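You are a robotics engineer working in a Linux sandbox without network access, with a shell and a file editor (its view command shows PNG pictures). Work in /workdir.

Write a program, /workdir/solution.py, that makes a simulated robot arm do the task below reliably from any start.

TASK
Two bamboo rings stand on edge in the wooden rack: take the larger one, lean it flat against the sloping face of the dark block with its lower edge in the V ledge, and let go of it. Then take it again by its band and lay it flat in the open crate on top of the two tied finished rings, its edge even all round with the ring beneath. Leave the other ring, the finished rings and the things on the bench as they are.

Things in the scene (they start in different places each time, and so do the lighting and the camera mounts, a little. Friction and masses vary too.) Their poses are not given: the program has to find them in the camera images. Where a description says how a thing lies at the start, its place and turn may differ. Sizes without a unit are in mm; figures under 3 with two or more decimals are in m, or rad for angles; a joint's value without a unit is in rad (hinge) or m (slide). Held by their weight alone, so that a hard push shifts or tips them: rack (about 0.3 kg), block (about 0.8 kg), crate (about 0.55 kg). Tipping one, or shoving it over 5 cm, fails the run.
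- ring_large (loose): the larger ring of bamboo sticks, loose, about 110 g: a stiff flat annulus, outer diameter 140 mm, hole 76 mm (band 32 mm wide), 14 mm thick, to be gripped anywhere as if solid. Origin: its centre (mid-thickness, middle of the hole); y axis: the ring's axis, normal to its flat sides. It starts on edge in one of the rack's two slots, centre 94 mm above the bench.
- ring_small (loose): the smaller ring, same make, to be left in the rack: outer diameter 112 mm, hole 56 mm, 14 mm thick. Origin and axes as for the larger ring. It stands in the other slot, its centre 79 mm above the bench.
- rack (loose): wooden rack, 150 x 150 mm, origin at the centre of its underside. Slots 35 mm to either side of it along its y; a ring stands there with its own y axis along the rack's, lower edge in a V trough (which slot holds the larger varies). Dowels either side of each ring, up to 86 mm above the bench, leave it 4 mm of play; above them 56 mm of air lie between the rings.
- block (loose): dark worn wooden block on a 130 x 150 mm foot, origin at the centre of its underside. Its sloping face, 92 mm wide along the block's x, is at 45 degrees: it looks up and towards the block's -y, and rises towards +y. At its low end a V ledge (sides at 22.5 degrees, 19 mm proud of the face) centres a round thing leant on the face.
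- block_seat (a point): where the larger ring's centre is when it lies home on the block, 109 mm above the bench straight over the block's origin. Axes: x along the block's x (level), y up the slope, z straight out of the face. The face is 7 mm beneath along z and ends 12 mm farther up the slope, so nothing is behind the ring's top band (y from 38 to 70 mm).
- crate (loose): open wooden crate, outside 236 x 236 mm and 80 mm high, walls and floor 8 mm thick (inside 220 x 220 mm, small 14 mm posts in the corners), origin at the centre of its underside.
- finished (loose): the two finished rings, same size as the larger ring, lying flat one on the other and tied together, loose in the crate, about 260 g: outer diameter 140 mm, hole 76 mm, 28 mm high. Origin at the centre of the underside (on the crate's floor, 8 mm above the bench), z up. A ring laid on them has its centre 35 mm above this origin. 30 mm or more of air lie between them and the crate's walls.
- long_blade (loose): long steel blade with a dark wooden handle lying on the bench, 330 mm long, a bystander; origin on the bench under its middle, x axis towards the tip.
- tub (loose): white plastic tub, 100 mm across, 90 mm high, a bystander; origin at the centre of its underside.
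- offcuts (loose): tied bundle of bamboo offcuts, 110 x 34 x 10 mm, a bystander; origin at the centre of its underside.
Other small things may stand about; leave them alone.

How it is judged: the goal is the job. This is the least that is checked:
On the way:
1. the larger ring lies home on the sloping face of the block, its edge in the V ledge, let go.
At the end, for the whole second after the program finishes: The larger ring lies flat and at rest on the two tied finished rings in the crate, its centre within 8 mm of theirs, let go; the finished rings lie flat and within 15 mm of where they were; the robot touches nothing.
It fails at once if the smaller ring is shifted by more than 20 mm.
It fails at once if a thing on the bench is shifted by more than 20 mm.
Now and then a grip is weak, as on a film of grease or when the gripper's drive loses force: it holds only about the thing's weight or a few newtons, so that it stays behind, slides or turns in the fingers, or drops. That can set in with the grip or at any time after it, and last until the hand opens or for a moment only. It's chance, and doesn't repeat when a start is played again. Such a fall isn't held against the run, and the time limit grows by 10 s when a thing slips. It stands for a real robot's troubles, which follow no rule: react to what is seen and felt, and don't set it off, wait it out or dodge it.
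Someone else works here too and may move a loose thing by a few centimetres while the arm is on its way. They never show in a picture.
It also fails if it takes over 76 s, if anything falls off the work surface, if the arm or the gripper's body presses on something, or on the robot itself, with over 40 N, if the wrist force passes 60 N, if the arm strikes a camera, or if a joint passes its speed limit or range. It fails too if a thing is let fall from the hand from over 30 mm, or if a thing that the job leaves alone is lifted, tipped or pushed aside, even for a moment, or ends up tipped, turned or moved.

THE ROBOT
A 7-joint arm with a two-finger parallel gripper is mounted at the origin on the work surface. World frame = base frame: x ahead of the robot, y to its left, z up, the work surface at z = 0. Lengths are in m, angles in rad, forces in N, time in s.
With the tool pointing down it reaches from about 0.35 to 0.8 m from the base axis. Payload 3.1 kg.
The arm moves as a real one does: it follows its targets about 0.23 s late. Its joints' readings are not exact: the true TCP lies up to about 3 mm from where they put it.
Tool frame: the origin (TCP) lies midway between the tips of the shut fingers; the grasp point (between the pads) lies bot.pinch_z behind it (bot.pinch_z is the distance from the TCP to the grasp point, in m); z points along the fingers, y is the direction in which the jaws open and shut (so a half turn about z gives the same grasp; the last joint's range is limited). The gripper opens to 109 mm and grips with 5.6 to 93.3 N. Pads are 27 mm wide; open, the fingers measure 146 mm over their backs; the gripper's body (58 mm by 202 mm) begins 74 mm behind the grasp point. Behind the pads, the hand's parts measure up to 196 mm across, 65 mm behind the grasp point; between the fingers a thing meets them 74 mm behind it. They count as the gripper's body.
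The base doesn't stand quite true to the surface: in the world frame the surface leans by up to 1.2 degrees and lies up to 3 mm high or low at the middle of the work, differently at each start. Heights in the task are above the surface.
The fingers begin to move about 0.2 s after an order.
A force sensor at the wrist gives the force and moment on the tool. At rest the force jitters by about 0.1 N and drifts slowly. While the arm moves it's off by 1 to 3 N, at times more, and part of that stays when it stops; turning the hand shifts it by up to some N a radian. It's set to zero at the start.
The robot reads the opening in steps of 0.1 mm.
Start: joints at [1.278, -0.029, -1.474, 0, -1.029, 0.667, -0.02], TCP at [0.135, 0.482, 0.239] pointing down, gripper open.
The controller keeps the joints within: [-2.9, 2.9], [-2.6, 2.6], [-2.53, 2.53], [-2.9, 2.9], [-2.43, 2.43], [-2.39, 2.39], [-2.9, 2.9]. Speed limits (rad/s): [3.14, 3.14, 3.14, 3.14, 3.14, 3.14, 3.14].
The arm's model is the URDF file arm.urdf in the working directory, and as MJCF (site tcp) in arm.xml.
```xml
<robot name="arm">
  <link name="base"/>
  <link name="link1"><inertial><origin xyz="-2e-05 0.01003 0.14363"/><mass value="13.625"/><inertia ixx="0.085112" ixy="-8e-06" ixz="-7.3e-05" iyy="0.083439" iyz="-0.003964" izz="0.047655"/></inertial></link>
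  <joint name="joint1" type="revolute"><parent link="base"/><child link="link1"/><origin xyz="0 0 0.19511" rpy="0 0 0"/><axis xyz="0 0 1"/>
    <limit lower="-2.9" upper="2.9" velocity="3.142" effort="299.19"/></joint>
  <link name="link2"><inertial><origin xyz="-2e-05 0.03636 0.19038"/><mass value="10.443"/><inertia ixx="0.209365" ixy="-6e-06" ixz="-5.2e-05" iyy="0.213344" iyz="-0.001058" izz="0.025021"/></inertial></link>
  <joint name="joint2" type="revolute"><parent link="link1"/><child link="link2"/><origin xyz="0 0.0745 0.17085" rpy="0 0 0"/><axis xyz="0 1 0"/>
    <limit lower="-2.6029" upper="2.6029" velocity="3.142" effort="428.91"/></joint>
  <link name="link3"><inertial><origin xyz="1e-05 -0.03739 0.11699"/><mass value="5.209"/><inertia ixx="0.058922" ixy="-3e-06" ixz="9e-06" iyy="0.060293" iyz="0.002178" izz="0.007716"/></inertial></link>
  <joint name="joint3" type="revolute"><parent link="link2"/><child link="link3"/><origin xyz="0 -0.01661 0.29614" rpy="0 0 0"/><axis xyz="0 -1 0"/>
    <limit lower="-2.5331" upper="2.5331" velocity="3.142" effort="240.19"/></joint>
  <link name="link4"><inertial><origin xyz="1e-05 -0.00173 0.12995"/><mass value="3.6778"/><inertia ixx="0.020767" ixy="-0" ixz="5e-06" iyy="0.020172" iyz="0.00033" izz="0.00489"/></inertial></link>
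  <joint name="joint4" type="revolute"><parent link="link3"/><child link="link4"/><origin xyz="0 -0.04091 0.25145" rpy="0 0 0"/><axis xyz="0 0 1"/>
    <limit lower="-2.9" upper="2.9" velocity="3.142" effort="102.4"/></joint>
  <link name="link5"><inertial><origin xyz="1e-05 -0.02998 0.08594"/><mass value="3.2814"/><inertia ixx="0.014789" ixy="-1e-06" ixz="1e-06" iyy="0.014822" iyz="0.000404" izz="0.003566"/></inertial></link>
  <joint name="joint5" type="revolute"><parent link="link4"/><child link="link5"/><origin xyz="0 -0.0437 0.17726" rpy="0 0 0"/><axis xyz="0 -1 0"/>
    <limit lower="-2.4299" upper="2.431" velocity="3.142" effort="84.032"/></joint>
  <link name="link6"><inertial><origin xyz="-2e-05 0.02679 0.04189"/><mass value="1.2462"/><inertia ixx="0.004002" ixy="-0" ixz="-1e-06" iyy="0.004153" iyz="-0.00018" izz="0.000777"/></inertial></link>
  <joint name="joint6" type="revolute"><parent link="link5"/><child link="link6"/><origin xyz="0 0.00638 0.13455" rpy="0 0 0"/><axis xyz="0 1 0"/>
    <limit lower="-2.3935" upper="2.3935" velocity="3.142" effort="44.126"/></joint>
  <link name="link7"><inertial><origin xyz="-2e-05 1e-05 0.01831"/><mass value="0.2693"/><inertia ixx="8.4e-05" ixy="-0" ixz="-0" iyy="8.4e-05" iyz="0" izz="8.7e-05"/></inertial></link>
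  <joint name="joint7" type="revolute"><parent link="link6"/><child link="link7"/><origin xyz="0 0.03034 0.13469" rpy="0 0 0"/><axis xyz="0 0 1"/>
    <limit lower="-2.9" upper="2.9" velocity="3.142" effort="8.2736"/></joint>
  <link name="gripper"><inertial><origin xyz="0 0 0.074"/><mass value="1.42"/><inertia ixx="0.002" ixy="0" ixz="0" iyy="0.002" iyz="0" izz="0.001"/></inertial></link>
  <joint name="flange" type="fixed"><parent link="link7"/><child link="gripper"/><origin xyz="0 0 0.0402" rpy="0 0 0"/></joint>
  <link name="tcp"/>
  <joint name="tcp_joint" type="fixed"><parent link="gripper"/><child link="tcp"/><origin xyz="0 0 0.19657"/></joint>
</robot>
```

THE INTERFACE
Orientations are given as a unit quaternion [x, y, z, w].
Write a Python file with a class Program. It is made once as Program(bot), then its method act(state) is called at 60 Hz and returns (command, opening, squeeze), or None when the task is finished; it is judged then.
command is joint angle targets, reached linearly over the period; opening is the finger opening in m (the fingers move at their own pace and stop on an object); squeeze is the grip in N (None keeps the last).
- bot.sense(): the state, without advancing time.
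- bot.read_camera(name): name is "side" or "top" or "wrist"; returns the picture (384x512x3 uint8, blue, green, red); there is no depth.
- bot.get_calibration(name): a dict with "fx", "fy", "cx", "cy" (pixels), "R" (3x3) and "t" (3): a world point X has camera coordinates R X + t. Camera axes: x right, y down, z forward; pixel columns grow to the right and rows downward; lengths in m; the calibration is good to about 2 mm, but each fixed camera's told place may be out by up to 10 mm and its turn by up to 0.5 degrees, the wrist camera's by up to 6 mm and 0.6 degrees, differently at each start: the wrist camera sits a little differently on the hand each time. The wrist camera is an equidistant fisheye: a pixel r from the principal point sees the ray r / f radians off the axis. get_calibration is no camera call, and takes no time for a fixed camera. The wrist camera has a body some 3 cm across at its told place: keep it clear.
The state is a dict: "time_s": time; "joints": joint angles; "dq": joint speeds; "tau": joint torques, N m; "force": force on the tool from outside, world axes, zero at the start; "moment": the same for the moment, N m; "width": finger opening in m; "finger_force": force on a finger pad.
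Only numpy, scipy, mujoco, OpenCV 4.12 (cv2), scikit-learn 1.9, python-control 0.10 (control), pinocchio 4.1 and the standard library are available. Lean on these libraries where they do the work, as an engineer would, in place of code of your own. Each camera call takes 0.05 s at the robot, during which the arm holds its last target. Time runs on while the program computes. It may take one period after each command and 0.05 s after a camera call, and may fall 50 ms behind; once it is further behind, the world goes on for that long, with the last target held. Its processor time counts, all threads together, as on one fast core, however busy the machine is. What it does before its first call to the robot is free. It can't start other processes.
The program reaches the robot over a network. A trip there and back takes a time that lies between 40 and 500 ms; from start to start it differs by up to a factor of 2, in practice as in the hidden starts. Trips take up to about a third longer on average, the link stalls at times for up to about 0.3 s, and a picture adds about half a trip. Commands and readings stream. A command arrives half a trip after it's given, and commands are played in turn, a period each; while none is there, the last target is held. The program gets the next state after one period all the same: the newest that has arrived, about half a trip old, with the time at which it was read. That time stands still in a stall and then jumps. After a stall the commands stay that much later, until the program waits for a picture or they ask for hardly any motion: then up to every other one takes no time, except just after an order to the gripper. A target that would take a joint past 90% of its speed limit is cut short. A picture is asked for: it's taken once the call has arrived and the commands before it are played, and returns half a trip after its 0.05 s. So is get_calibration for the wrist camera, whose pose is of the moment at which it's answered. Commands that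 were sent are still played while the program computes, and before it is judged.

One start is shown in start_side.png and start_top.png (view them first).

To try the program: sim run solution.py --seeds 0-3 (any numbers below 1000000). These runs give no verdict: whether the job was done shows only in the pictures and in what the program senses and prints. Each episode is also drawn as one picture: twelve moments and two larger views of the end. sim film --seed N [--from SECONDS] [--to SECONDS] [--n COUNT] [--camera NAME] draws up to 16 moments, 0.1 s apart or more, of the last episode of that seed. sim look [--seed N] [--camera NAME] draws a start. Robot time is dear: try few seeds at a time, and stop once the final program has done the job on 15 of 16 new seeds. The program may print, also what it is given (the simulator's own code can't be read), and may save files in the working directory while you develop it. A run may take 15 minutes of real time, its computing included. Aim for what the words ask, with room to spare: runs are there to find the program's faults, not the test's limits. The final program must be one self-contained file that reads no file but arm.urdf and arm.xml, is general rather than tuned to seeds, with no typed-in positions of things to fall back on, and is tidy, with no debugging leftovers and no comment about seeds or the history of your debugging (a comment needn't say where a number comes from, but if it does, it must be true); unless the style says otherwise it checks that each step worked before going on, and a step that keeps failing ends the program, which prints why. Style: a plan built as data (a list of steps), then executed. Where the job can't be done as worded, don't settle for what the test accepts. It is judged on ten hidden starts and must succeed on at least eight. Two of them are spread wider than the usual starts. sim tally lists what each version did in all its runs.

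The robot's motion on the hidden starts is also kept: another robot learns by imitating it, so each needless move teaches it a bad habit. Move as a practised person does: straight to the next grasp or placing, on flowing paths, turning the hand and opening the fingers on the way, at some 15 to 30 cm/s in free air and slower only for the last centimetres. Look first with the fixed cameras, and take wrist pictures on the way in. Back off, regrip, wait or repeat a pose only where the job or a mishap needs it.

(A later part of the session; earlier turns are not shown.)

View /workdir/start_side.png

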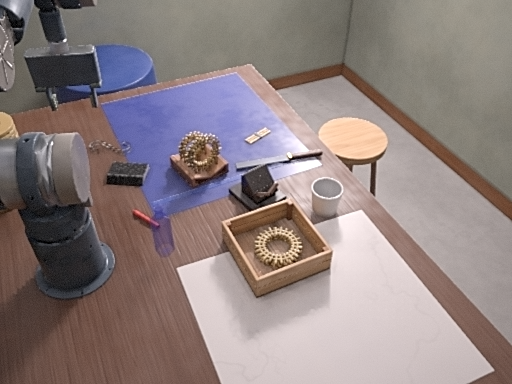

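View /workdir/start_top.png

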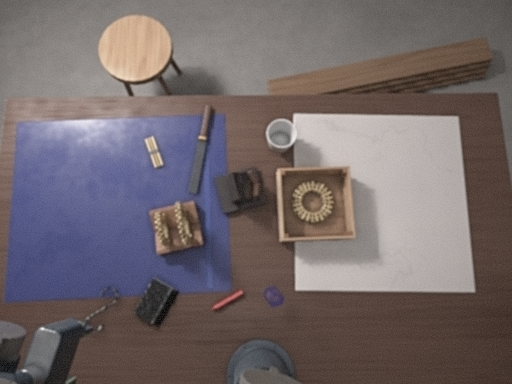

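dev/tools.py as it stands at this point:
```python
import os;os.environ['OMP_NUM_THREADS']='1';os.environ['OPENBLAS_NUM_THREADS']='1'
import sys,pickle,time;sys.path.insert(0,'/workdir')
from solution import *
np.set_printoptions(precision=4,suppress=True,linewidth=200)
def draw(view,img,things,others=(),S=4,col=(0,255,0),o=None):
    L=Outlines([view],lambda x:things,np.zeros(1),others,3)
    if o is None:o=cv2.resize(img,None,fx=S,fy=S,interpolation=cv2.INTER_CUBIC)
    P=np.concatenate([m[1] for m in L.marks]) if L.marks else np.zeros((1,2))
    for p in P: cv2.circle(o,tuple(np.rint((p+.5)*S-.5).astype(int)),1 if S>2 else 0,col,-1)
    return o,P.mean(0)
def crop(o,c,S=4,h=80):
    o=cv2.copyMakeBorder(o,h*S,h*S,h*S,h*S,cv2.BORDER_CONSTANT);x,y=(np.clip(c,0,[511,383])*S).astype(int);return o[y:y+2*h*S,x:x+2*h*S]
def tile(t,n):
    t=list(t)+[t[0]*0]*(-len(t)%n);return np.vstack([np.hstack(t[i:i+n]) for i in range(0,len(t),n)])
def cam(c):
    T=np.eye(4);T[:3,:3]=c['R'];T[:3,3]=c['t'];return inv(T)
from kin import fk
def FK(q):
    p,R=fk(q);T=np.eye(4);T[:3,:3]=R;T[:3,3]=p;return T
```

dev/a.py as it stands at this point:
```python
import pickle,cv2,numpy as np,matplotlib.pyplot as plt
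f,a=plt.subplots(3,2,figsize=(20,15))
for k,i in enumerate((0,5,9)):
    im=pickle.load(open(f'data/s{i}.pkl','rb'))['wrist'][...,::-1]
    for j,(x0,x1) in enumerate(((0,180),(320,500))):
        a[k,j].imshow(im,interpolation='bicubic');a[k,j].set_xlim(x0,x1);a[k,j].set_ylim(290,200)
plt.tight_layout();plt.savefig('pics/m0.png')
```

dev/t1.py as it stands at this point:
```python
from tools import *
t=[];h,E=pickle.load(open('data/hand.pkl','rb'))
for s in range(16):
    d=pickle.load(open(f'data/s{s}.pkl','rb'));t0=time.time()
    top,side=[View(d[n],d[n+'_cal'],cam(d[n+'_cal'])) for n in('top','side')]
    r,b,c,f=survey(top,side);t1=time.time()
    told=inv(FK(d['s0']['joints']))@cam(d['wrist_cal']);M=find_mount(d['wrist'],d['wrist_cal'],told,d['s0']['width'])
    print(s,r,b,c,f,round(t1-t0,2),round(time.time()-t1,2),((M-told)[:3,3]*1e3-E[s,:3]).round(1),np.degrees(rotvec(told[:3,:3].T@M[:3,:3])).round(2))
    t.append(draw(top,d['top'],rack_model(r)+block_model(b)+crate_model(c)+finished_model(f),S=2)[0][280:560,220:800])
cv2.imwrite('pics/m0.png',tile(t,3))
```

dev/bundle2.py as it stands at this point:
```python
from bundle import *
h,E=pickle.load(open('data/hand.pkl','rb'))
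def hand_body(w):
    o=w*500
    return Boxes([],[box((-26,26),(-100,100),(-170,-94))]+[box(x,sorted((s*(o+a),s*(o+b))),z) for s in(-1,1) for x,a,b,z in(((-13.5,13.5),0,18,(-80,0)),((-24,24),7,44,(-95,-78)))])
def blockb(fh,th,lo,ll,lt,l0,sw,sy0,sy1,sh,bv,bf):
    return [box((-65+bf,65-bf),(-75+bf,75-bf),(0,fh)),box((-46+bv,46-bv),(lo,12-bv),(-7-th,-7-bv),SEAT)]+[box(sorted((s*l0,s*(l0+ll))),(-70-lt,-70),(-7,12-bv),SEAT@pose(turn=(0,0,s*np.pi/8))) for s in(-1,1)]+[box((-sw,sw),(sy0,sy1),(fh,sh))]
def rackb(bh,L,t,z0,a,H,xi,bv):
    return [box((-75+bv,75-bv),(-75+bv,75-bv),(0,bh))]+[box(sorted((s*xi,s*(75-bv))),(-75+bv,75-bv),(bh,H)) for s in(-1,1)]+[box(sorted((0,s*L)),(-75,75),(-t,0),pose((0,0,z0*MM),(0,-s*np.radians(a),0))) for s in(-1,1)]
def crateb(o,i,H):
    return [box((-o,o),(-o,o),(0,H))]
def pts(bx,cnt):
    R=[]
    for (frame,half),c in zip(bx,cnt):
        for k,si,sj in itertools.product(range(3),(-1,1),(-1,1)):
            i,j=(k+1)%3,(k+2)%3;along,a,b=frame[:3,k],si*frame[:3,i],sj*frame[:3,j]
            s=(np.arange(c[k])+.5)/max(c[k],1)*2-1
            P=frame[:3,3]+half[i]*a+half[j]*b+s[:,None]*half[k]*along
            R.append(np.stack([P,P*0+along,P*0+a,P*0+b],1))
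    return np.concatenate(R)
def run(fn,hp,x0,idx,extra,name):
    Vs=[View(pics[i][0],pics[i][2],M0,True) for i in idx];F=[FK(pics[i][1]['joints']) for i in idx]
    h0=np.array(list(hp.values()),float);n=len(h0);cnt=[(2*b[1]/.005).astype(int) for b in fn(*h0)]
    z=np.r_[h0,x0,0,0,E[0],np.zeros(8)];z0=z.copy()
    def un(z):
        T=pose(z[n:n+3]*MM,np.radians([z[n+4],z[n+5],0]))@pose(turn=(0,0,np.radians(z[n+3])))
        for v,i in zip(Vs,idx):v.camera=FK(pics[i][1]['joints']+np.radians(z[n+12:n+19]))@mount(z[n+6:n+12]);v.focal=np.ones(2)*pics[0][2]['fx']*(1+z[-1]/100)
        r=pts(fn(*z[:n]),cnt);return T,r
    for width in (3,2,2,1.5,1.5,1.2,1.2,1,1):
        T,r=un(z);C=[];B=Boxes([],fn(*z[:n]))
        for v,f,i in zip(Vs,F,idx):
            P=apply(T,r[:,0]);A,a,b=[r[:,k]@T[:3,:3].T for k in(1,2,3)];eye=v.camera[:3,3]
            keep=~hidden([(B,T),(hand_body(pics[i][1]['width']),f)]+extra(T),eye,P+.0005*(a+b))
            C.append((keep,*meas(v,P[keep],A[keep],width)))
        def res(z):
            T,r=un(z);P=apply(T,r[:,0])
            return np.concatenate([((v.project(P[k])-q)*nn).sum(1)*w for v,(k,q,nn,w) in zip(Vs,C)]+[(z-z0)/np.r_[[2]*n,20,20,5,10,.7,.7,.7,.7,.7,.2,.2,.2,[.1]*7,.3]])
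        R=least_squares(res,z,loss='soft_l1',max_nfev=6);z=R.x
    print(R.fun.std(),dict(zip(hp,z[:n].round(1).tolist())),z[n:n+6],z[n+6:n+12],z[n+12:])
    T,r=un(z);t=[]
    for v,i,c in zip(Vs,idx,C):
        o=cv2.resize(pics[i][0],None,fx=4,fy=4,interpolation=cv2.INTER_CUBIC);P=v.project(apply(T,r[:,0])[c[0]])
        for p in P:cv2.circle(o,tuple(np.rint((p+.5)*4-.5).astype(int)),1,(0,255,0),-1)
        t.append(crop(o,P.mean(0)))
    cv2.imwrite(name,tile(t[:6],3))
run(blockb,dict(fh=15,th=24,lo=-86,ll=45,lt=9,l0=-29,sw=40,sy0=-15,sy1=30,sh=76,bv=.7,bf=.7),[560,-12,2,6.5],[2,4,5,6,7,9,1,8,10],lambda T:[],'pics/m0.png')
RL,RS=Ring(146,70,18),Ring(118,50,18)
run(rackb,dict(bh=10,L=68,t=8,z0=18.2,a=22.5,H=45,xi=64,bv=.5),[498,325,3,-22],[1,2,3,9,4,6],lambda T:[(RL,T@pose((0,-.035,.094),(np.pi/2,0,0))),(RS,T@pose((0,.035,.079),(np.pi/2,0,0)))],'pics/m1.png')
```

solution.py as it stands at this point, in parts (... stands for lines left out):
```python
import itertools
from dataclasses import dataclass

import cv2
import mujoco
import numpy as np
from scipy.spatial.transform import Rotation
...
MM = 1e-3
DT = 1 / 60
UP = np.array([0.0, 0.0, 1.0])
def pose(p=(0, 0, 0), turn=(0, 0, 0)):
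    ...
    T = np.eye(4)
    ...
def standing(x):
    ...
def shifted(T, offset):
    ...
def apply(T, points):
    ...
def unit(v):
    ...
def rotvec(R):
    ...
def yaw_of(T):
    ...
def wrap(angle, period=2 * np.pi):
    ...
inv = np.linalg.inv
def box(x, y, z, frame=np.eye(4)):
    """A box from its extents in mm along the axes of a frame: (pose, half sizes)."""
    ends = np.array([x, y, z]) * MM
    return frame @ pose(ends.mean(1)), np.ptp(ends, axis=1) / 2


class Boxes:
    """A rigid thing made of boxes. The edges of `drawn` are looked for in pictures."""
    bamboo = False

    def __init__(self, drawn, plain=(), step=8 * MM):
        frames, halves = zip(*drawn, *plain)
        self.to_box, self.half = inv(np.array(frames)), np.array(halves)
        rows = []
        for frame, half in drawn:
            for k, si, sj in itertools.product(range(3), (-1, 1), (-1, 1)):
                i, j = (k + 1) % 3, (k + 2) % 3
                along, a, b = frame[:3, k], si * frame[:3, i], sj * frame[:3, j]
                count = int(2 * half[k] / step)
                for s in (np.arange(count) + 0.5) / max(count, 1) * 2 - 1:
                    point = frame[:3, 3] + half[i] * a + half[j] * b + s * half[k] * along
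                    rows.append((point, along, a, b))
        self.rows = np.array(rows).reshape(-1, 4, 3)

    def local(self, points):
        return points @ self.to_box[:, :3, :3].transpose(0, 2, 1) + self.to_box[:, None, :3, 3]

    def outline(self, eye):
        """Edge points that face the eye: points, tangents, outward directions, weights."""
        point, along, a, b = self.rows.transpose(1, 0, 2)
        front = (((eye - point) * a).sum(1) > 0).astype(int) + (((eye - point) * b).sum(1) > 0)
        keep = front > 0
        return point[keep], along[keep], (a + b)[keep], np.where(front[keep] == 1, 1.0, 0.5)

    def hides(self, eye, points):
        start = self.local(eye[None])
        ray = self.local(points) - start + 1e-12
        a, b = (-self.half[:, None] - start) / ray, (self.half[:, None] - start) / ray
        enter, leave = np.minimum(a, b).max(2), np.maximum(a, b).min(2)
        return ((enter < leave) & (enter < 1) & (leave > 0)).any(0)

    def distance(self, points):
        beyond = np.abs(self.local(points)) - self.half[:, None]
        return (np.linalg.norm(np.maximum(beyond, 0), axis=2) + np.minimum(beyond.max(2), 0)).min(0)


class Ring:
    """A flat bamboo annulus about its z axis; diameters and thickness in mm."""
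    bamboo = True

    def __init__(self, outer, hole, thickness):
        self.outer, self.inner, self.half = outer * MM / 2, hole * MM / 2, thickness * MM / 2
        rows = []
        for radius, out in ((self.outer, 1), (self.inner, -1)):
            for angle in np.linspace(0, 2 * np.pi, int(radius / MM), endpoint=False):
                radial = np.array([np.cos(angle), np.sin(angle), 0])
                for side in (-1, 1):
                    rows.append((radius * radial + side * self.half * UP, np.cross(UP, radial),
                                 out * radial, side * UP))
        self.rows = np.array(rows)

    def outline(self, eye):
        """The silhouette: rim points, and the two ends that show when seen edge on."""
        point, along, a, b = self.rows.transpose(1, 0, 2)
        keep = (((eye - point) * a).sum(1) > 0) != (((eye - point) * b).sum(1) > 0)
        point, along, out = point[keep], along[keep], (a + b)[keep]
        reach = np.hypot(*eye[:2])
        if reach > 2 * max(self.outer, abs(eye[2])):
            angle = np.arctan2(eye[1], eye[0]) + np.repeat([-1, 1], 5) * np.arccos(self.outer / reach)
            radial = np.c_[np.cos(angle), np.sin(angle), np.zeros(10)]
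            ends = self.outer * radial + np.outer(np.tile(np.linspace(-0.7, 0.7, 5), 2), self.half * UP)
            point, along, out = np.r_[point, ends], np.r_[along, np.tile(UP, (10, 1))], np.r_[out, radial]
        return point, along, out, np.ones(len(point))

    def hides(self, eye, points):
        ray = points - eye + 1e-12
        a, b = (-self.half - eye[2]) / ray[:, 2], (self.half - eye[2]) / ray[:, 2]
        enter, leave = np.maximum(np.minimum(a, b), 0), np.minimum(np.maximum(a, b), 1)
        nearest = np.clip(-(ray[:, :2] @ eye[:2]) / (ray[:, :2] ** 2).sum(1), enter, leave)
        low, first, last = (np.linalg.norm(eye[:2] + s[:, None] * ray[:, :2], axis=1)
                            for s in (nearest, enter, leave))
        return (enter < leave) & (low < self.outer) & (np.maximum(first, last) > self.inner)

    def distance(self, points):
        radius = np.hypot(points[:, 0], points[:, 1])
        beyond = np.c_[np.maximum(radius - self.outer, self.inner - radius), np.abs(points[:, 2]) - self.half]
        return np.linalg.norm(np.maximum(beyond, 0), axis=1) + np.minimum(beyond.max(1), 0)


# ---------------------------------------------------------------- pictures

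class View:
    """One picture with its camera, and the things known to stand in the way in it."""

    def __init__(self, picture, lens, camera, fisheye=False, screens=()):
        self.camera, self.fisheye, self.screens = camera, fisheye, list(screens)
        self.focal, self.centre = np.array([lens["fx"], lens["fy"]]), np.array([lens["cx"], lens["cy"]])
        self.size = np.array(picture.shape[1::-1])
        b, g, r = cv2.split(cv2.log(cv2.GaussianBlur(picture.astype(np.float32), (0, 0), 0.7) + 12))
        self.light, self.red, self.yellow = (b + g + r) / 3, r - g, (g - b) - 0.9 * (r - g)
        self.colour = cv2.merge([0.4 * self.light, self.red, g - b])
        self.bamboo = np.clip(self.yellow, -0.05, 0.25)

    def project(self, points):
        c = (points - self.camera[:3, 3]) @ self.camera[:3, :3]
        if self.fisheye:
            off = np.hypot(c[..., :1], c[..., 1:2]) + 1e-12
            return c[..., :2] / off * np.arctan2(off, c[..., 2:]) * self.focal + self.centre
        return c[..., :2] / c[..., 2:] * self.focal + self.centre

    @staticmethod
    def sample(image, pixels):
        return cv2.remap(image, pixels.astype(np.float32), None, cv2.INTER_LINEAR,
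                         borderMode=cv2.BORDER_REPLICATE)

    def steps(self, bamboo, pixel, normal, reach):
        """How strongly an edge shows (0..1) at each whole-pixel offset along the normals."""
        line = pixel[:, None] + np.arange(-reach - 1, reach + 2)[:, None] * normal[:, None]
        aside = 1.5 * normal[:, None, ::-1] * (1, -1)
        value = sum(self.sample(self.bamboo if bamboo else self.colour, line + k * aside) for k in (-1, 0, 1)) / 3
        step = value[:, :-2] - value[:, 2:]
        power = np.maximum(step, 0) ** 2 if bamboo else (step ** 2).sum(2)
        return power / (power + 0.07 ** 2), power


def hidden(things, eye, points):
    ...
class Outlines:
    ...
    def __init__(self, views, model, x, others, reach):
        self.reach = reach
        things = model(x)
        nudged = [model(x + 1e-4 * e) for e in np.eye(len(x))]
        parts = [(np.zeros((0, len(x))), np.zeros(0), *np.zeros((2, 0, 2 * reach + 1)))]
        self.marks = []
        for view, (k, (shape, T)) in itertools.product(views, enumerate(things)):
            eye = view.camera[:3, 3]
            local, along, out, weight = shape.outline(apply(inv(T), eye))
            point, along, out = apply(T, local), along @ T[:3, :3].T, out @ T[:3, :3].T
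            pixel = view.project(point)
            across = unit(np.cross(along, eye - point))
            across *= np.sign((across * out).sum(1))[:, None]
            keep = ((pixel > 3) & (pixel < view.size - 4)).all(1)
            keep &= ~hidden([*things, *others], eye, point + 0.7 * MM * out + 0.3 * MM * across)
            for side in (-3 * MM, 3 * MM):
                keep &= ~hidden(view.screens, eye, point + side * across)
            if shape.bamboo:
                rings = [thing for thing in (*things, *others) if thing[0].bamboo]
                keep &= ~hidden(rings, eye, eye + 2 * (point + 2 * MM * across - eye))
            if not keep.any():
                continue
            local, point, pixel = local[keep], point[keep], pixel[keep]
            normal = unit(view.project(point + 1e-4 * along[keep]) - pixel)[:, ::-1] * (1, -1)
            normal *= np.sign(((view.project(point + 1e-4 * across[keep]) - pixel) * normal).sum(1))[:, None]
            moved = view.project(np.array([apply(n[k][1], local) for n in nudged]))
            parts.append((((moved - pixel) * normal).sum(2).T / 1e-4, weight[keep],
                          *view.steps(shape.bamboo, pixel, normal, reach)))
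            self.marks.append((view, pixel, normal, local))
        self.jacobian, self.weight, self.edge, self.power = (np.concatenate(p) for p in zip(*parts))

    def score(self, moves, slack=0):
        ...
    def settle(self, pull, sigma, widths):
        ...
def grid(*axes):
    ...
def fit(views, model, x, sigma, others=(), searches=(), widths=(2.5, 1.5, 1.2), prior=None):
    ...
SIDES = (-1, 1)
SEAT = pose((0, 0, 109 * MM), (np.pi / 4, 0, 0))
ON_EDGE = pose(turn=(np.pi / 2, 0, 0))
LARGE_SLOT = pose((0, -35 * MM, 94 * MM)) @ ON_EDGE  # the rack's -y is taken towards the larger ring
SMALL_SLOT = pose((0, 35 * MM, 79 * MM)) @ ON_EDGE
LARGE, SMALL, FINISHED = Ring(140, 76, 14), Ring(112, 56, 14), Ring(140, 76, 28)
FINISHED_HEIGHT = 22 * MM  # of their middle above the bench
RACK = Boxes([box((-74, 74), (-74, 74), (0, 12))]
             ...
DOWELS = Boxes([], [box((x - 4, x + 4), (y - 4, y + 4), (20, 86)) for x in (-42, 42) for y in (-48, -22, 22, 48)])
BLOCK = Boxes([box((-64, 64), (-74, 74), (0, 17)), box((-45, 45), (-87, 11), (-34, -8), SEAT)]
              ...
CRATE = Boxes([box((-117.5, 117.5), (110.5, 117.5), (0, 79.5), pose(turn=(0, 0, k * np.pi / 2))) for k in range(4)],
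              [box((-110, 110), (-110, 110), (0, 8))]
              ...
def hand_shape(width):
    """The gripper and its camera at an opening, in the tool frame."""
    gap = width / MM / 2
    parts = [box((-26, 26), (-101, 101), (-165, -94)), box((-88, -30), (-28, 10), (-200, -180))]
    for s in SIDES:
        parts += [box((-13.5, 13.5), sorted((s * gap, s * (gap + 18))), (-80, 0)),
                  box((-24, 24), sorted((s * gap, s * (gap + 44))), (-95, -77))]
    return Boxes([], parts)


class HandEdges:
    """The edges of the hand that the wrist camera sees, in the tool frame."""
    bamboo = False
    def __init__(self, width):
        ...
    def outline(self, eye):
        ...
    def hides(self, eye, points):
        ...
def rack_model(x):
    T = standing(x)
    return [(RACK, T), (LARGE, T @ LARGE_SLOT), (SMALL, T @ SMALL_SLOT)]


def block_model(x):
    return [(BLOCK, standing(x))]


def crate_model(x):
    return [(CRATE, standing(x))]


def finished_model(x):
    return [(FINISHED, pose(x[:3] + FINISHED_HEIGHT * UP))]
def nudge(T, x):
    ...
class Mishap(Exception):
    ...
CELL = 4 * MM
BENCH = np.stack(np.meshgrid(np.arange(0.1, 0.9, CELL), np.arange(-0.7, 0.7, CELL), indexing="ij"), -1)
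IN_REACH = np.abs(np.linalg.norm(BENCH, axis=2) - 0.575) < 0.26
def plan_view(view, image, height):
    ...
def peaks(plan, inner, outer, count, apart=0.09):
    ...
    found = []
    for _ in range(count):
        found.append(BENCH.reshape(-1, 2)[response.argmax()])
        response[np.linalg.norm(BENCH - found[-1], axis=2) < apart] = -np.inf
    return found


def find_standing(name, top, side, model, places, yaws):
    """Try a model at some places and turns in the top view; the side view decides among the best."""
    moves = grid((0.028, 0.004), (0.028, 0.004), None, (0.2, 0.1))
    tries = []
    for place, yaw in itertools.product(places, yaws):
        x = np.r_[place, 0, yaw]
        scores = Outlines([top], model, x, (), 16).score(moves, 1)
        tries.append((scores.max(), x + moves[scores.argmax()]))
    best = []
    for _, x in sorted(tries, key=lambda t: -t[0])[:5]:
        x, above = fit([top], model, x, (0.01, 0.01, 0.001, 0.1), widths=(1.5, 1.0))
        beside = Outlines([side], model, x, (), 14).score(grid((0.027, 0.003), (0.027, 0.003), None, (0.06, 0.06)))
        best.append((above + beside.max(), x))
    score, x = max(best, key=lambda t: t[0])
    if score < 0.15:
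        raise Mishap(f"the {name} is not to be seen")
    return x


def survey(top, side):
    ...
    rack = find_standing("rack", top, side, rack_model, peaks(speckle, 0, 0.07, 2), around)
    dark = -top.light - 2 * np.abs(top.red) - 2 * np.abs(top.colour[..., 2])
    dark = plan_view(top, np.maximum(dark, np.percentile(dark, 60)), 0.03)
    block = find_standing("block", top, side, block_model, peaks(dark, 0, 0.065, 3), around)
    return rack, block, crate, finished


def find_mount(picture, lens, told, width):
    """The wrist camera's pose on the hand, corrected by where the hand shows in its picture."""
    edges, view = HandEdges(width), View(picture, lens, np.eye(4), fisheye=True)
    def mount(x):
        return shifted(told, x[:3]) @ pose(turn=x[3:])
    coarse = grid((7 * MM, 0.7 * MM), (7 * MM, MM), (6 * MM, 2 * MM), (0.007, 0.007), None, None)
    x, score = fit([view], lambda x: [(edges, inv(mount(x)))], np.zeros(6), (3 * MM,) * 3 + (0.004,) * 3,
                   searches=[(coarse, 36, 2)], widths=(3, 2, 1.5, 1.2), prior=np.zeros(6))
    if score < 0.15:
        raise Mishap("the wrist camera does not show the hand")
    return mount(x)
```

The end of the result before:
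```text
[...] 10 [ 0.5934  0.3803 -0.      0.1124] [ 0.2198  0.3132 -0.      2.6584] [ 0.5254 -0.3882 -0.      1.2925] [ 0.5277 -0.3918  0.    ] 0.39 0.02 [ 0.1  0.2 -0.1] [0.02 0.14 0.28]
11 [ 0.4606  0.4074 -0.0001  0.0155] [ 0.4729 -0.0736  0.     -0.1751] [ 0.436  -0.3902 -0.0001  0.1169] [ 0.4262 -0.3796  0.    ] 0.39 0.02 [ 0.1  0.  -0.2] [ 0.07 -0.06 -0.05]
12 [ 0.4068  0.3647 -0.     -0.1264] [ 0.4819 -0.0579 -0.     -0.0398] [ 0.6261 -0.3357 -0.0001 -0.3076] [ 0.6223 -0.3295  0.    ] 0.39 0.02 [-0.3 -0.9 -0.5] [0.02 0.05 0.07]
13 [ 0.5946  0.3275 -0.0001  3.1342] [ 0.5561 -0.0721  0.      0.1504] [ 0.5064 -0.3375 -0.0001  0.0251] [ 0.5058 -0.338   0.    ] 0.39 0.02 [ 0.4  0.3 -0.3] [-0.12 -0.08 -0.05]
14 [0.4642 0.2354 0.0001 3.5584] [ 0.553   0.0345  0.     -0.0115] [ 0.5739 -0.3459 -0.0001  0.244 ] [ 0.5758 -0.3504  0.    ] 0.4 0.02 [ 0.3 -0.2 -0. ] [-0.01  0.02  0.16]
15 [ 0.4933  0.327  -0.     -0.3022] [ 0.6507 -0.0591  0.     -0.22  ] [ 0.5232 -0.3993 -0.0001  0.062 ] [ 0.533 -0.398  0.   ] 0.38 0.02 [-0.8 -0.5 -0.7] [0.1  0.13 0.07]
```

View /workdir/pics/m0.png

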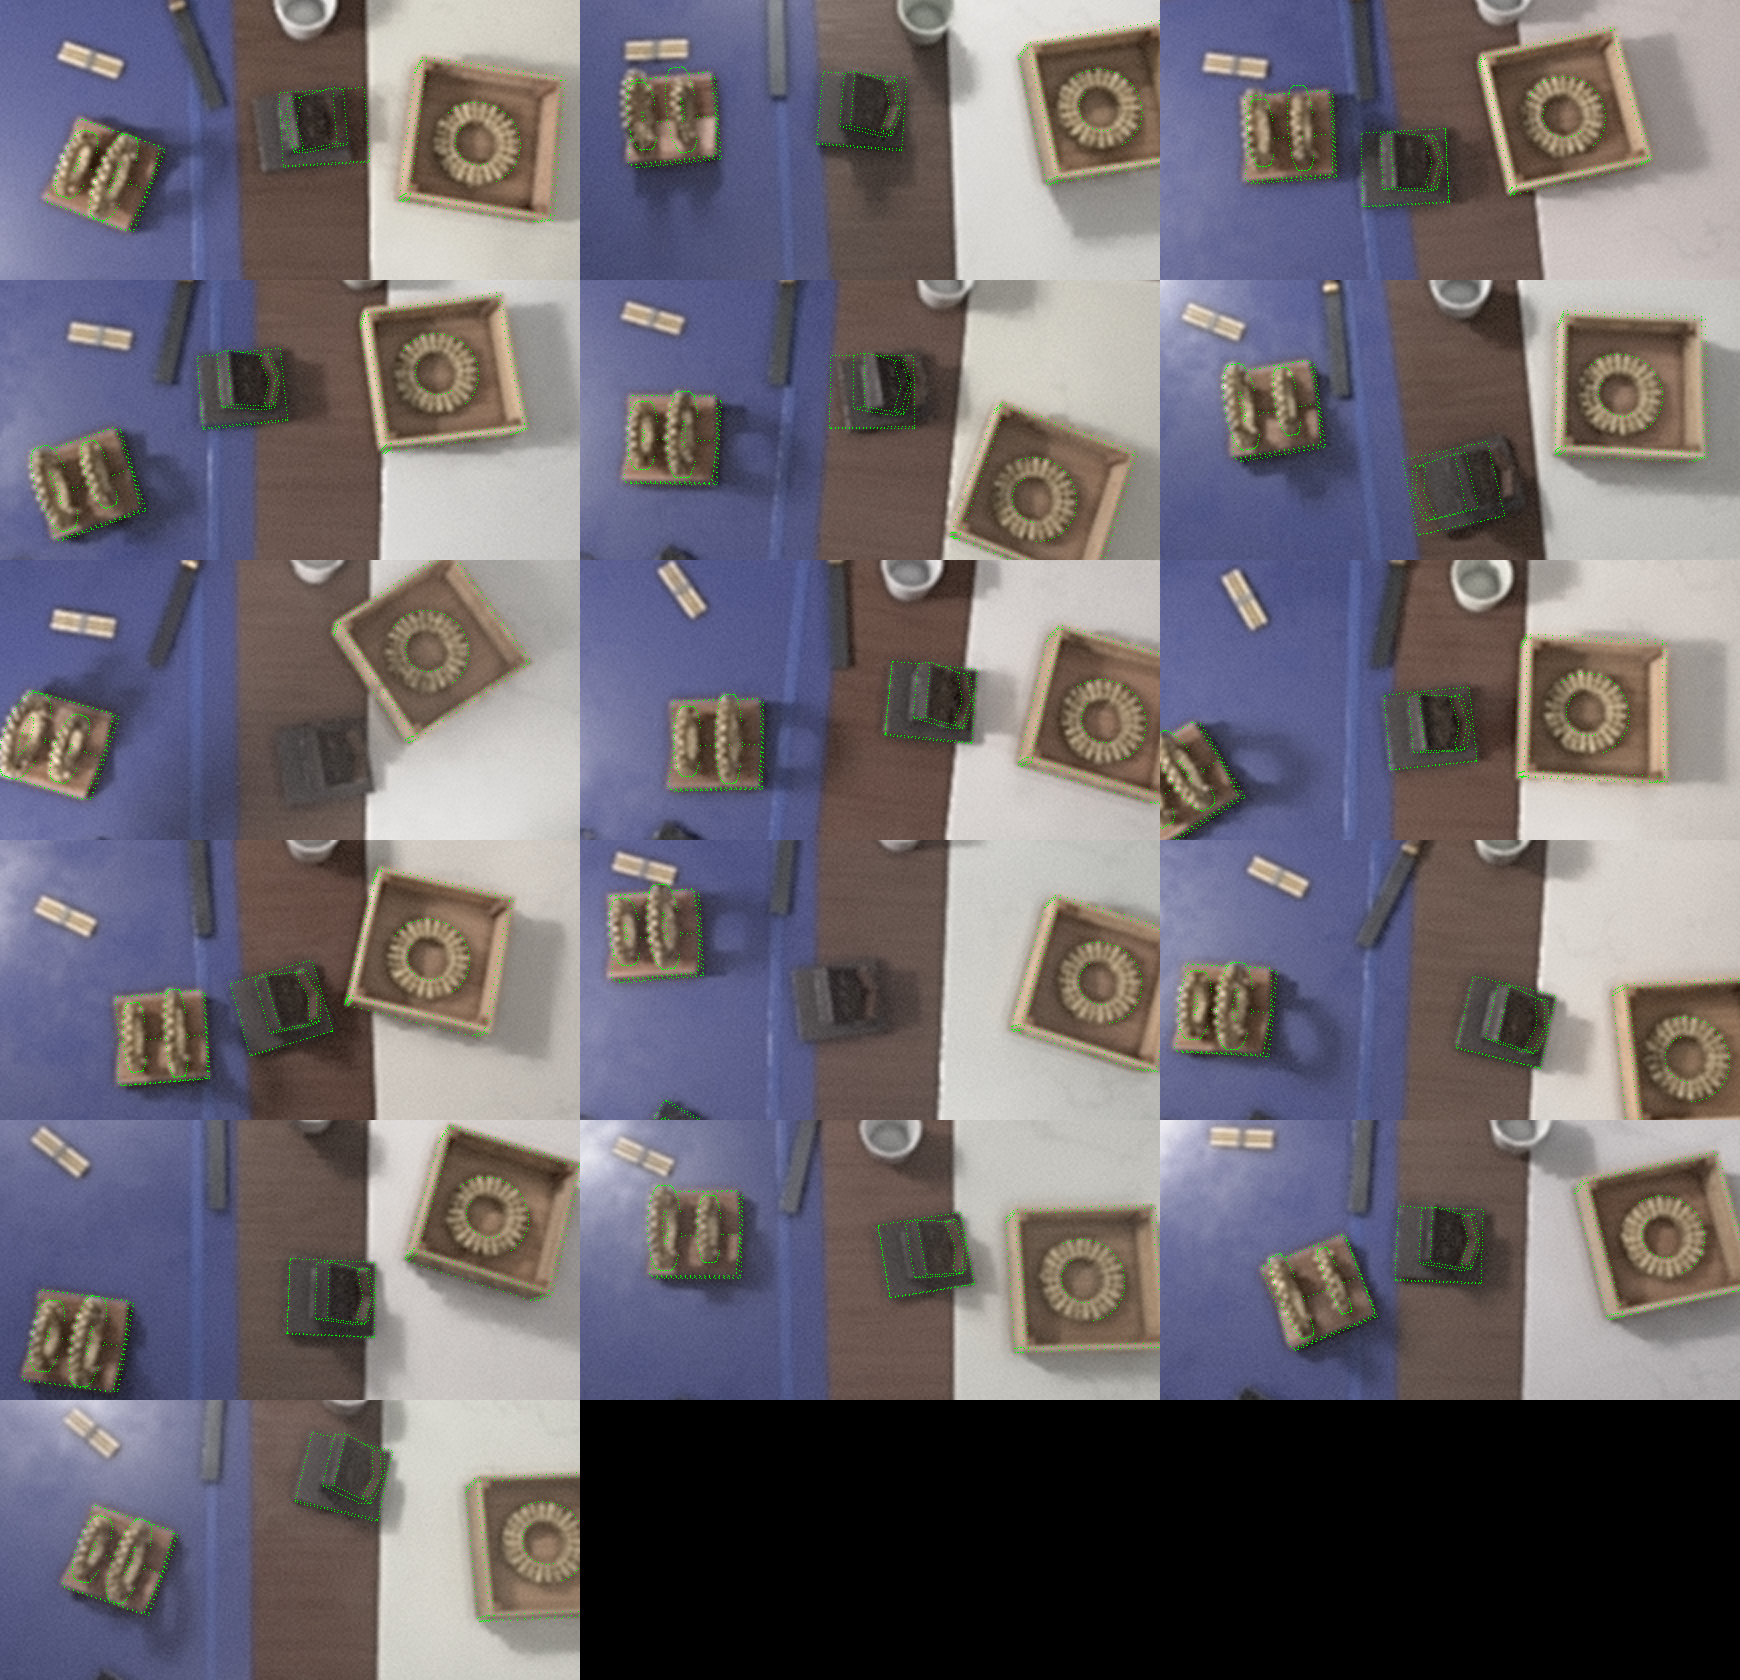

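```bash
cd /workdir; python - <<'E'
s=open('dev/core.py').read()
s=s.replace('''looked for in pictures."""
    bamboo = False

    def __init__(self, drawn, plain=(), step=8 * MM):
''','''looked for in pictures."""

    def __init__(self, drawn, plain=(), step=8 * MM, cue="colour"):
        self.cue = cue
''')
s=s.replace("keep = front > 0","keep = front > 0 if self.cue == \"colour\" else front == 1")
s=s.replace("    bamboo = True\n",'    cue = "bamboo"\n')
s=s.replace('''        self.light, self.red, self.yellow = (b + g + r) / 3, r - g, (g - b) - 0.9 * (r - g)
        self.colour = cv2.merge([0.4 * self.light, self.red, g - b])
        self.bamboo = np.clip(self.yellow, -0.05, 0.25)
''','''        self.light, red, warm = (b + g + r) / 3, r - g, g - b
        self.cues = {}
        if not fisheye:
            # The fixed cameras see the whole bench, whose brightest part is white.
            dim, bright = np.percentile(self.light[::4, ::4], (25, 92))
            red, warm = (c - np.median(c[self.light > bright]) for c in (red, warm))
            self.cues["dark"] = np.maximum(0.4 * (dim - self.light) - 1.5 * cv2.magnitude(red, warm), -0.3)
        self.cues["colour"] = cv2.merge([0.4 * self.light, red, warm])
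        self.cues["bamboo"] = np.clip(warm - 0.9 * red, -0.05, 0.25)
''')
s=s.replace("def steps(self, bamboo,","def steps(self, cue,").replace("self.sample(self.bamboo if bamboo else self.colour,","self.sample(self.cues[cue],")
s=s.replace("power = np.maximum(step, 0) ** 2 if bamboo else (step ** 2).sum(2)",'power = (step ** 2).sum(2) if cue == "colour" else np.maximum(step, 0) ** 2')
s=s.replace("if shape.bamboo:",'if shape.cue == "bamboo":').replace("if thing[0].bamboo]",'if thing[0].cue == "bamboo"]').replace("view.steps(shape.bamboo","view.steps(shape.cue")
s=s.replace('''            if shape.cue == "bamboo":
                rings = [thing for thing in (*things, *others) if thing[0].cue == "bamboo"]
                keep &= ~hidden(rings, eye, eye + 2 * (point + 2 * MM * across - eye))
''','''            if shape.cue != "colour":
                alike = [thing for thing in (*things, *others) if thing[0].cue == shape.cue]
                keep &= ~hidden(alike, eye, eye + 2 * (point + 2 * MM * across - eye))
''')
open('dev/core.py','w').write(s)
s=open('dev/scene.py').read()
a=s.index("BLOCK = ");b=s.index("CRATE = ")
s=s[:a]+'''BLOCK_PARTS = ([box((-64, 64), (-74, 74), (0, 17)), box((-45, 45), (-87, 11), (-34, -8), SEAT)]
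               + [box(sorted((-29 * s, 15.5 * s)), (-79.5, -70), (-7, 11), SEAT @ pose(turn=(0, 0, s * np.pi / 8)))
                  for s in SIDES],
               [box((-40, 40), (-15, 32), (17, 79))])
BLOCK, BLOCK_SILHOUETTE = Boxes(*BLOCK_PARTS, step=6 * MM), Boxes(*BLOCK_PARTS, step=5 * MM, cue="dark")
'''+s[b:]
s=s.replace("    bamboo = False\n",'    cue = "colour"\n')
a=s.index("def find_standing");b=s.index("def find_mount")
s=s[:a]+'''def find_standing(name, top, side, model, places, yaws, turns):
    """Try a model at some places and yaws in the top view; both views decide among the best and their turns."""
    def search(view, x, moves):
        scores = Outlines([view], model, x, (), 16).score(moves, int(moves is wide))
        return scores.max(), x + moves[scores.argmax()]
    wide = grid((0.028, 0.004), (0.028, 0.004), None, (0.2, 0.1))
    fine = grid((0.024, 0.003), (0.024, 0.003), None, (0.05, 0.05))
    tries = [max((search(top, np.r_[place, 0, yaw], wide) for yaw in yaws), key=first) for place in places]
    best = []
    for (_, x), turn in itertools.product(sorted(tries, key=first)[-2:], turns):
        above, x = search(top, search(top, x + (0, 0, 0, turn), wide)[1], fine)
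        best.append((above + search(side, x, fine)[0], x))
    score, x = max(best, key=first)
    print(name,np.sort([b[0] for b in best])[::-1][:3].round(2),end=' ')
    if score < 0.15:
        raise Mishap(f"the {name} is not to be seen")
    return fit([top], model, x, (0.01, 0.01, 0.001, 0.1), widths=(1.5, 1.0))[0]


def survey(top, side):
    """Rough places of the rack, block, crate and finished rings from the fixed cameras."""
    yaws, turns = np.arange(-3, 3) * np.pi / 6, np.arange(4) * np.pi / 2
    finished = np.r_[peaks(plan_view(top, top.cues["bamboo"], 0.036), LARGE.inner, LARGE.outer, 1)[0], 0]
    finished = fit([top], finished_model, finished, (0.01, 0.01, 0.001))[0]
    crate = find_standing("crate", top, side, crate_model, [finished[:2]], yaws[2:5], [0])
    speckle = np.abs(top.light - cv2.blur(top.light, (5, 5))) * (top.cues["bamboo"] > 0.03)
    speckle = plan_view(top, speckle, 0.1) * (np.linalg.norm(BENCH - crate[:2], axis=2) > 0.19)
    rack = find_standing("rack", top, side, rack_model, peaks(speckle, 0, 0.07, 2), yaws, turns[::2])
    block = find_standing("block", top, side, lambda x: [(BLOCK_SILHOUETTE, standing(x))],
                          peaks(plan_view(top, top.cues["dark"], 0.03), 0, 0.07, 3), yaws, turns)
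    return rack, block, crate, finished


'''+s[b:]
s=s.replace("CELL = 4","first = operator.itemgetter(0)\nCELL = 4")
open('dev/scene.py','w').write(s)
E
sed -i 's/^import itertools/import itertools\nimport operator/' dev/core.py; cat dev/core.py dev/scene.py > solution.py; sed -i 's/print(s,r,b,c,f.*/print(s,r,b,round(t1-t0,2))/' dev/t1.py; python dev/t1.py
cat > dev/a.py <<'E'
from tools import *
t=[]
for s in (0,1,2,4,5,6):
    d=pickle.load(open(f'data/s{s}.pkl','rb'))
    for n,sl in (('top',np.s_[110:290,110:410]),('side',np.s_[110:290,130:430])):
        v=View(d[n],d[n+'_cal'],cam(d[n+'_cal']))
        t+=[d[n][sl]]+[cv2.applyColorMap(np.clip(128+v.cues[c][sl]*400,0,255).astype(np.uint8),cv2.COLORMAP_JET) for c in('dark','bamboo')]
cv2.imwrite('pics/m1.png',tile(t,6))
E
python dev/a.py
```

View /workdir/pics/m1.png

```text
crate [0.69] rack [0.49 0.44 0.17] block [0.73 0.65 0.52] 0 [ 0.5016  0.321   0.     -0.3844] [ 0.5703 -0.0178  0.0001  0.1093] 0.28
crate [0.66] rack [0.56 0.5  0.12] block [0.73 0.65 0.46] 1 [0.5932 0.3721 0.0001 0.0318] [ 0.5945  0.0379  0.     -0.0696] 0.27
crate [0.74] rack [0.6  0.58 0.1 ] block [0.87 0.74 0.54] 2 [ 0.5909  0.2919  0.0001 -0.0386] [ 0.5186  0.0919 -0.     -0.0584] 0.29
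crate [0.77] rack [0.5  0.49 0.22] block [0.75 0.73 0.37] 3 [0.4095 0.3729 0.0001 0.346 ] [ 0.5833  0.1102 -0.0001  0.1164] 0.28
crate [0.73] rack [0.5  0.45 0.24] block [0.72 0.65 0.57] 4 [ 0.4826  0.3591 -0.      0.0763] [ 0.6018 -0.002   0.      0.2438] 0.27
crate [0.67] rack [0.49 0.47 0.25] block [0.73 0.6  0.59] 5 [0.5903 0.3155 0.0001 0.0452] [ 0.4249 -0.0156  0.0001  0.205 ] 0.27
crate [0.72] rack [0.5  0.46 0.19] block [0.52 0.46 0.39] 6 [ 0.4692  0.3936 -0.      2.8745] [ 0.241   0.3552 -0.0001 -0.5307] 0.27
crate [0.7] rack [0.61 0.49 0.24] block [1.04 0.94 0.57] 7 [0.4406 0.2756 0.     0.1365] [ 0.5552 -0.0782 -0.      0.0092] 0.27
crate [0.73] rack [0.47 0.39 0.14] block [0.74 0.73 0.44] 8 [0.395  0.4427 0.     0.592 ] [0.5002 0.0235 0.     0.1571] 0.27
crate [0.74] rack [0.51 0.48 0.23] block [0.62 0.58 0.47] 9 [0.4708 0.2415 0.0001 0.0404] [0.5125 0.0311 0.0001 0.218 ] 0.26
crate [0.72] rack [0.38 0.37 0.21] block [0.6  0.55 0.48] 10 [ 0.595   0.3788  0.     -1.4844] [0.4872 0.0507 0.     0.1592] 0.27
crate [0.74] rack [0.5  0.42 0.15] block [0.78 0.73 0.47] 11 [ 0.4606  0.4074 -0.0001  0.0157] [ 0.4709 -0.0749  0.     -0.1752] 0.27
crate [0.81] rack [0.54 0.45 0.13] block [0.86 0.75 0.54] 12 [ 0.4067  0.3648 -0.     -0.1322] [ 0.4809 -0.0576  0.     -0.0123] 0.27
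crate [0.67] rack [0.46 0.43 0.23] block [0.81 0.66 0.63] 13 [ 0.5948  0.3282  0.0001 -0.013 ] [ 0.5546 -0.0717  0.0001  0.1787] 0.28
crate [0.69] rack [0.55 0.5  0.28] block [0.77 0.74 0.58] 14 [0.4639 0.2355 0.0001 3.562 ] [ 0.5528  0.0302  0.0001 -0.0124] 0.27
crate [0.67] rack [0.48 0.4  0.23] block [0.71 0.66 0.5 ] 15 [ 0.4931  0.3265 -0.     -0.3096] [ 0.6458 -0.0578  0.     -0.2052] 0.3
```

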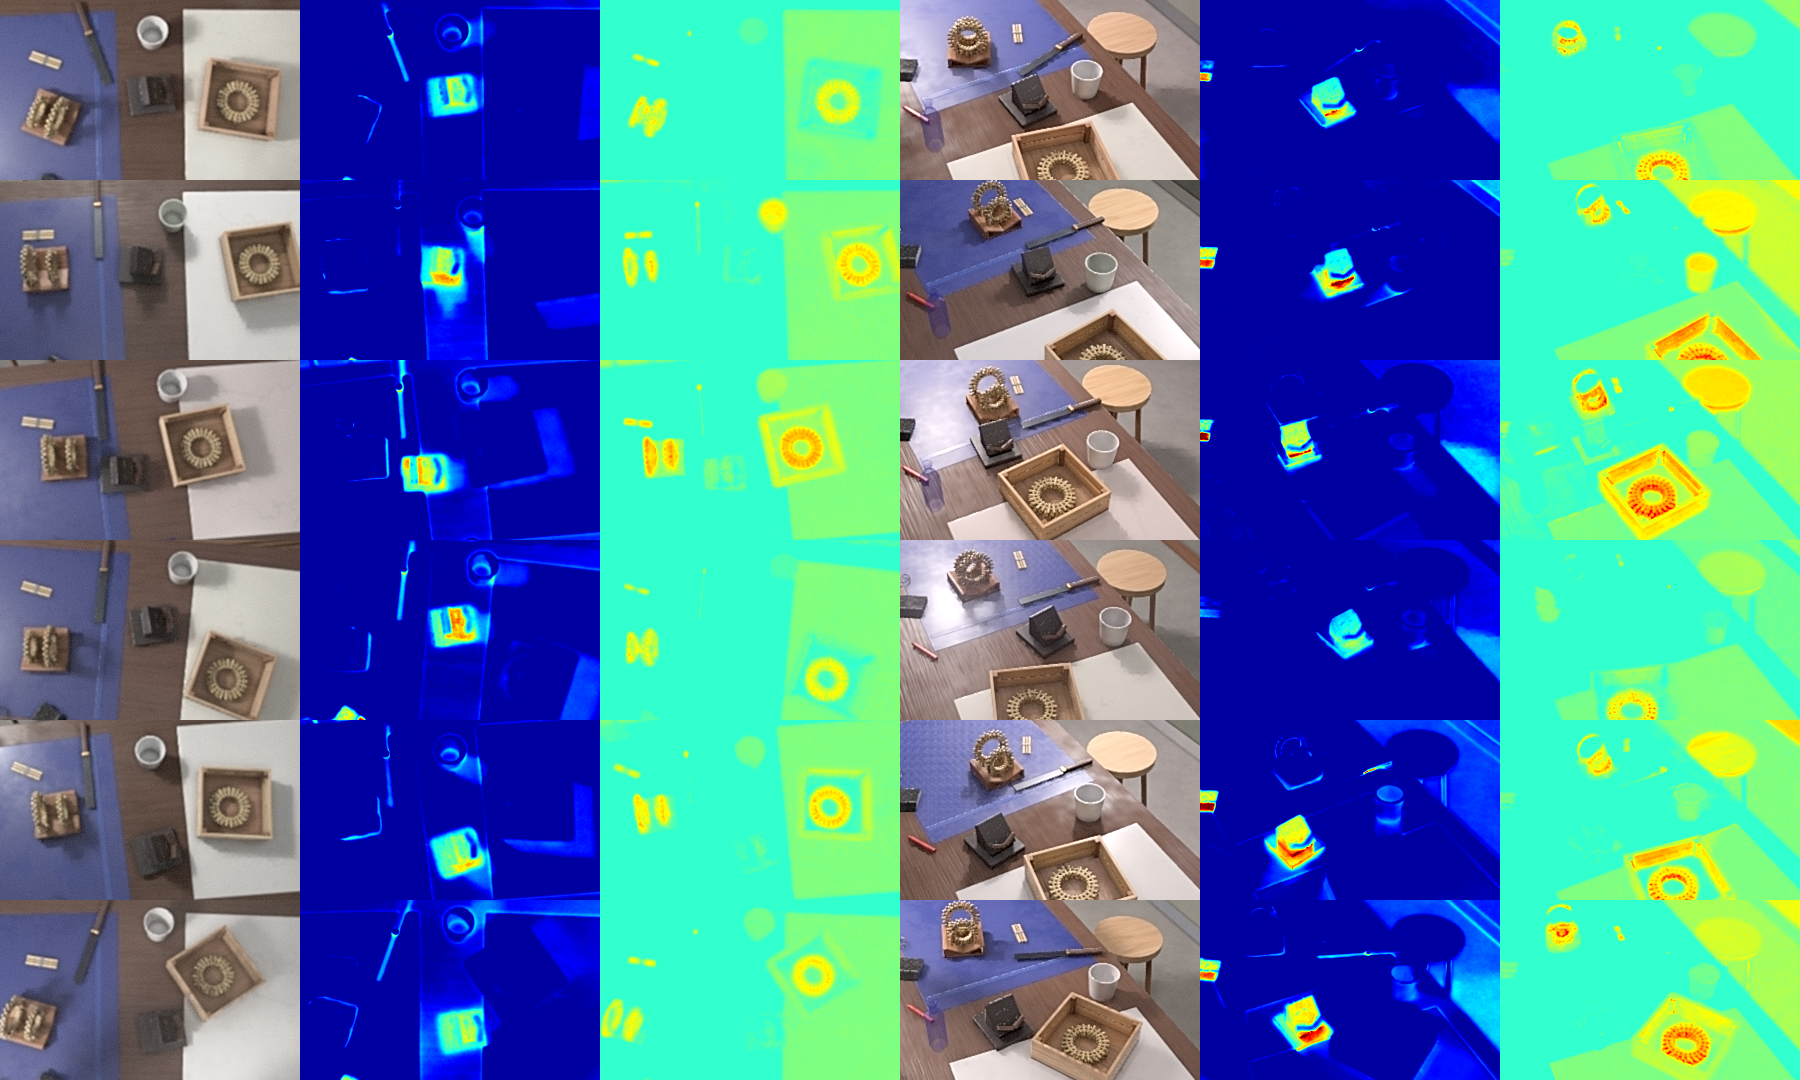

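```bash
cd /workdir; python - <<'E'
s=open('dev/scene.py').read()
a=s.index("def find_standing");b=s.index("def find_mount")
s=s[:a]+'''def likeness(view, image, things, x, holes=()):
    """Correlation of an image with the silhouette of things standing near x, and their place at the best shift."""
    middle, span, play = np.r_[x[:2], 0.06], 40, 12
    eye, centre = view.camera[:3, 3], np.rint(view.project(middle))
    pixels = centre + np.dstack(np.meshgrid(*[np.arange(-span, span + 1, 2)] * 2))
    far = eye + 3 * view.rays(pixels.reshape(-1, 2))
    mask = (hidden(things, eye, far) & ~hidden(holes, eye, far)).reshape(pixels.shape[:2]).astype(np.float32)
    mask = cv2.resize(cv2.GaussianBlur(mask, (3, 3), 0.5), (2 * span + 1,) * 2)
    patch = cv2.getRectSubPix(image, (2 * (span + play) + 1,) * 2, tuple(centre))
    _, score, _, at = cv2.minMaxLoc(cv2.matchTemplate(patch, mask, cv2.TM_CCOEFF_NORMED))
    ray = view.rays(centre + at - play)
    return score, np.r_[(eye + ray * (middle[2] - eye[2]) / ray[2])[:2], x[2:]]


def square_up(name, top, model, place):
    """Place and yaw, up to quarter turns, of a squarish thing near `place` in the top view."""
    wide = grid((0.028, 0.004), (0.028, 0.004), None, (0.2, 0.1))
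    tries = [fit([top], model, np.r_[place, 0, yaw], (0.01, 0.01, 0.001, 0.1), searches=[(wide, 16, 1)],
                 widths=(1.5, 1.0)) for yaw in np.arange(-3, 3) * np.pi / 6]
    x, score = max(tries, key=lambda t: t[1])
    print(name,round(score,2),end=' ')
    if score < 0.08:
        raise Mishap(f"the {name} is not to be seen")
    return x


def survey(top, side):
    """Rough places of the rack, block, crate and finished rings from the fixed cameras."""
    finished = np.r_[peaks(plan_view(top, top.cues["bamboo"], 0.036), LARGE.inner, LARGE.outer, 1)[0], 0]
    finished = fit([top], finished_model, finished, (0.01, 0.01, 0.001))[0]
    crate = square_up("crate", top, crate_model, finished[:2])
    quarters = np.outer(np.arange(4) * np.pi / 2, (0, 0, 0, 1))

    speckle = {v: cv2.GaussianBlur(np.abs(v.light - cv2.blur(v.light, (3, 3))), (0, 0), 1) for v in (top, side)}
    plan = plan_view(top, speckle[top] * (top.cues["bamboo"] > 0), 0.1)
    rack = peaks(plan * (np.linalg.norm(BENCH - crate[:2], axis=2) > 0.19), 0, 0.07, 1)[0]
    rack = square_up("rack", top, rack_model, rack)
    def rack_likeness(x):
        things = rack_model(x)
        r= (likeness(top, top.cues["bamboo"], things[1:], x)[0], likeness(top, speckle[top], things[1:], x)[0],likeness(side, speckle[side], things[1:], x)[0]
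                , likeness(side, side.cues["colour"][..., 1:].sum(2), things, x)[0])
        print(np.round(r,2),end='')
        return sum(r)
    rack = max(rack + quarters, key=rack_likeness)

    plan = sum(plan_view(view, view.cues["dark"], 0.05) for view in (top, side))
    block = square_up("block", top, block_silhouette, peaks(plan, 0, 0.065, 1)[0])
    def block_likeness(x):
        r= sum(likeness(v, v.cues["dark"], block_model(x), x, [(LEDGE, standing(x))])[0] for v in (top, side))
        print(round(r,2),end=' ');return r
    block = max(block + quarters, key=block_likeness)
    block = fit([top], block_silhouette, block, (0.01, 0.01, 0.001, 0.1))[0]
    return rack, block, crate, finished


'''+s[b:]
a=s.index("BLOCK_PARTS = ");b=s.index("CRATE = ")
s=s[:a]+'''LEDGE_BARS = [box(sorted((-29 * s, 15.5 * s)), (-79.5, -70), (-7, 11), SEAT @ pose(turn=(0, 0, s * np.pi / 8)))
              for s in SIDES]
FOOT_AND_FACE = [box((-64, 64), (-74, 74), (0, 17)), box((-45, 45), (-87, 11), (-34, -8), SEAT)]
POST = [box((-40, 40), (-15, 32), (17, 79))]
LEDGE = Boxes([], LEDGE_BARS)
BLOCK = Boxes(FOOT_AND_FACE + LEDGE_BARS, POST, step=6 * MM)
BLOCK_SILHOUETTE = Boxes(FOOT_AND_FACE, POST + LEDGE_BARS, cue="dark")
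'''+s[b:]
s=s.replace("def crate_model",'''def block_silhouette(x):
    return [(BLOCK_SILHOUETTE, standing(x))]


def crate_model''')
open('dev/scene.py','w').write(s)
s=open('dev/core.py').read()
s=s.replace("    @staticmethod\n    def sample",'''    def rays(self, pixels):
        flat = (pixels - self.centre) / self.focal
        off = np.linalg.norm(flat, axis=-1, keepdims=True) + 1e-12
        angle = off if self.fisheye else np.arctan(off)
        return np.concatenate([flat / off * np.sin(angle), np.cos(angle)], -1) @ self.camera[:3, :3].T

    @staticmethod
    def sample''')
open('dev/core.py','w').write(s)
E
cat dev/core.py dev/scene.py > solution.py; python dev/t1.py
```

```text
crate 0.21 rack 0.22 [0.89 0.67 0.71 0.93][0.48 0.38 0.42 0.88][0.68 0.59 0.73 0.81][0.47 0.42 0.41 0.88]block 0.24 
Traceback (most recent call last):
  File "/workdir/dev/t1.py", line 6, in <module>
    r,b,c,f=survey(top,side);t1=time.time()
            ~~~~~~^^^^^^^^^^
  File "/workdir/solution.py", line 452, in survey
    block = max(block + quarters, key=block_likeness)
  File "/workdir/solution.py", line 450, in block_likeness
    r= sum(likeness(v, v.cues["dark"], block_model(x), x, [(LEDGE, standing(x))])[0] for v in (top, side))
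  File "/workdir/solution.py", line 450, in <genexpr>
    r= sum(likeness(v, v.cues["dark"], block_model(x), x, [(LEDGE, standing(x))])[0] for v in (top, side))
           ~~~~~~~~^^^^^^^^^^^^^^^^^^^^^^^^^^^^^^^^^^^^^^^^^^^^^^^^^^^^^^^^^^^^^^
  File "/workdir/solution.py", line 410, in likeness
    patch = cv2.getRectSubPix(image, (2 * (span + play) + 1,) * 2, tuple(centre))
cv2.error: OpenCV(4.12.0) /io/opencv/modules/imgproc/src/samplers.cpp:420: error: (-210:Unsupported format or combination of formats) Unsupported combination of input and output formats in function 'getRectSubPix'
```

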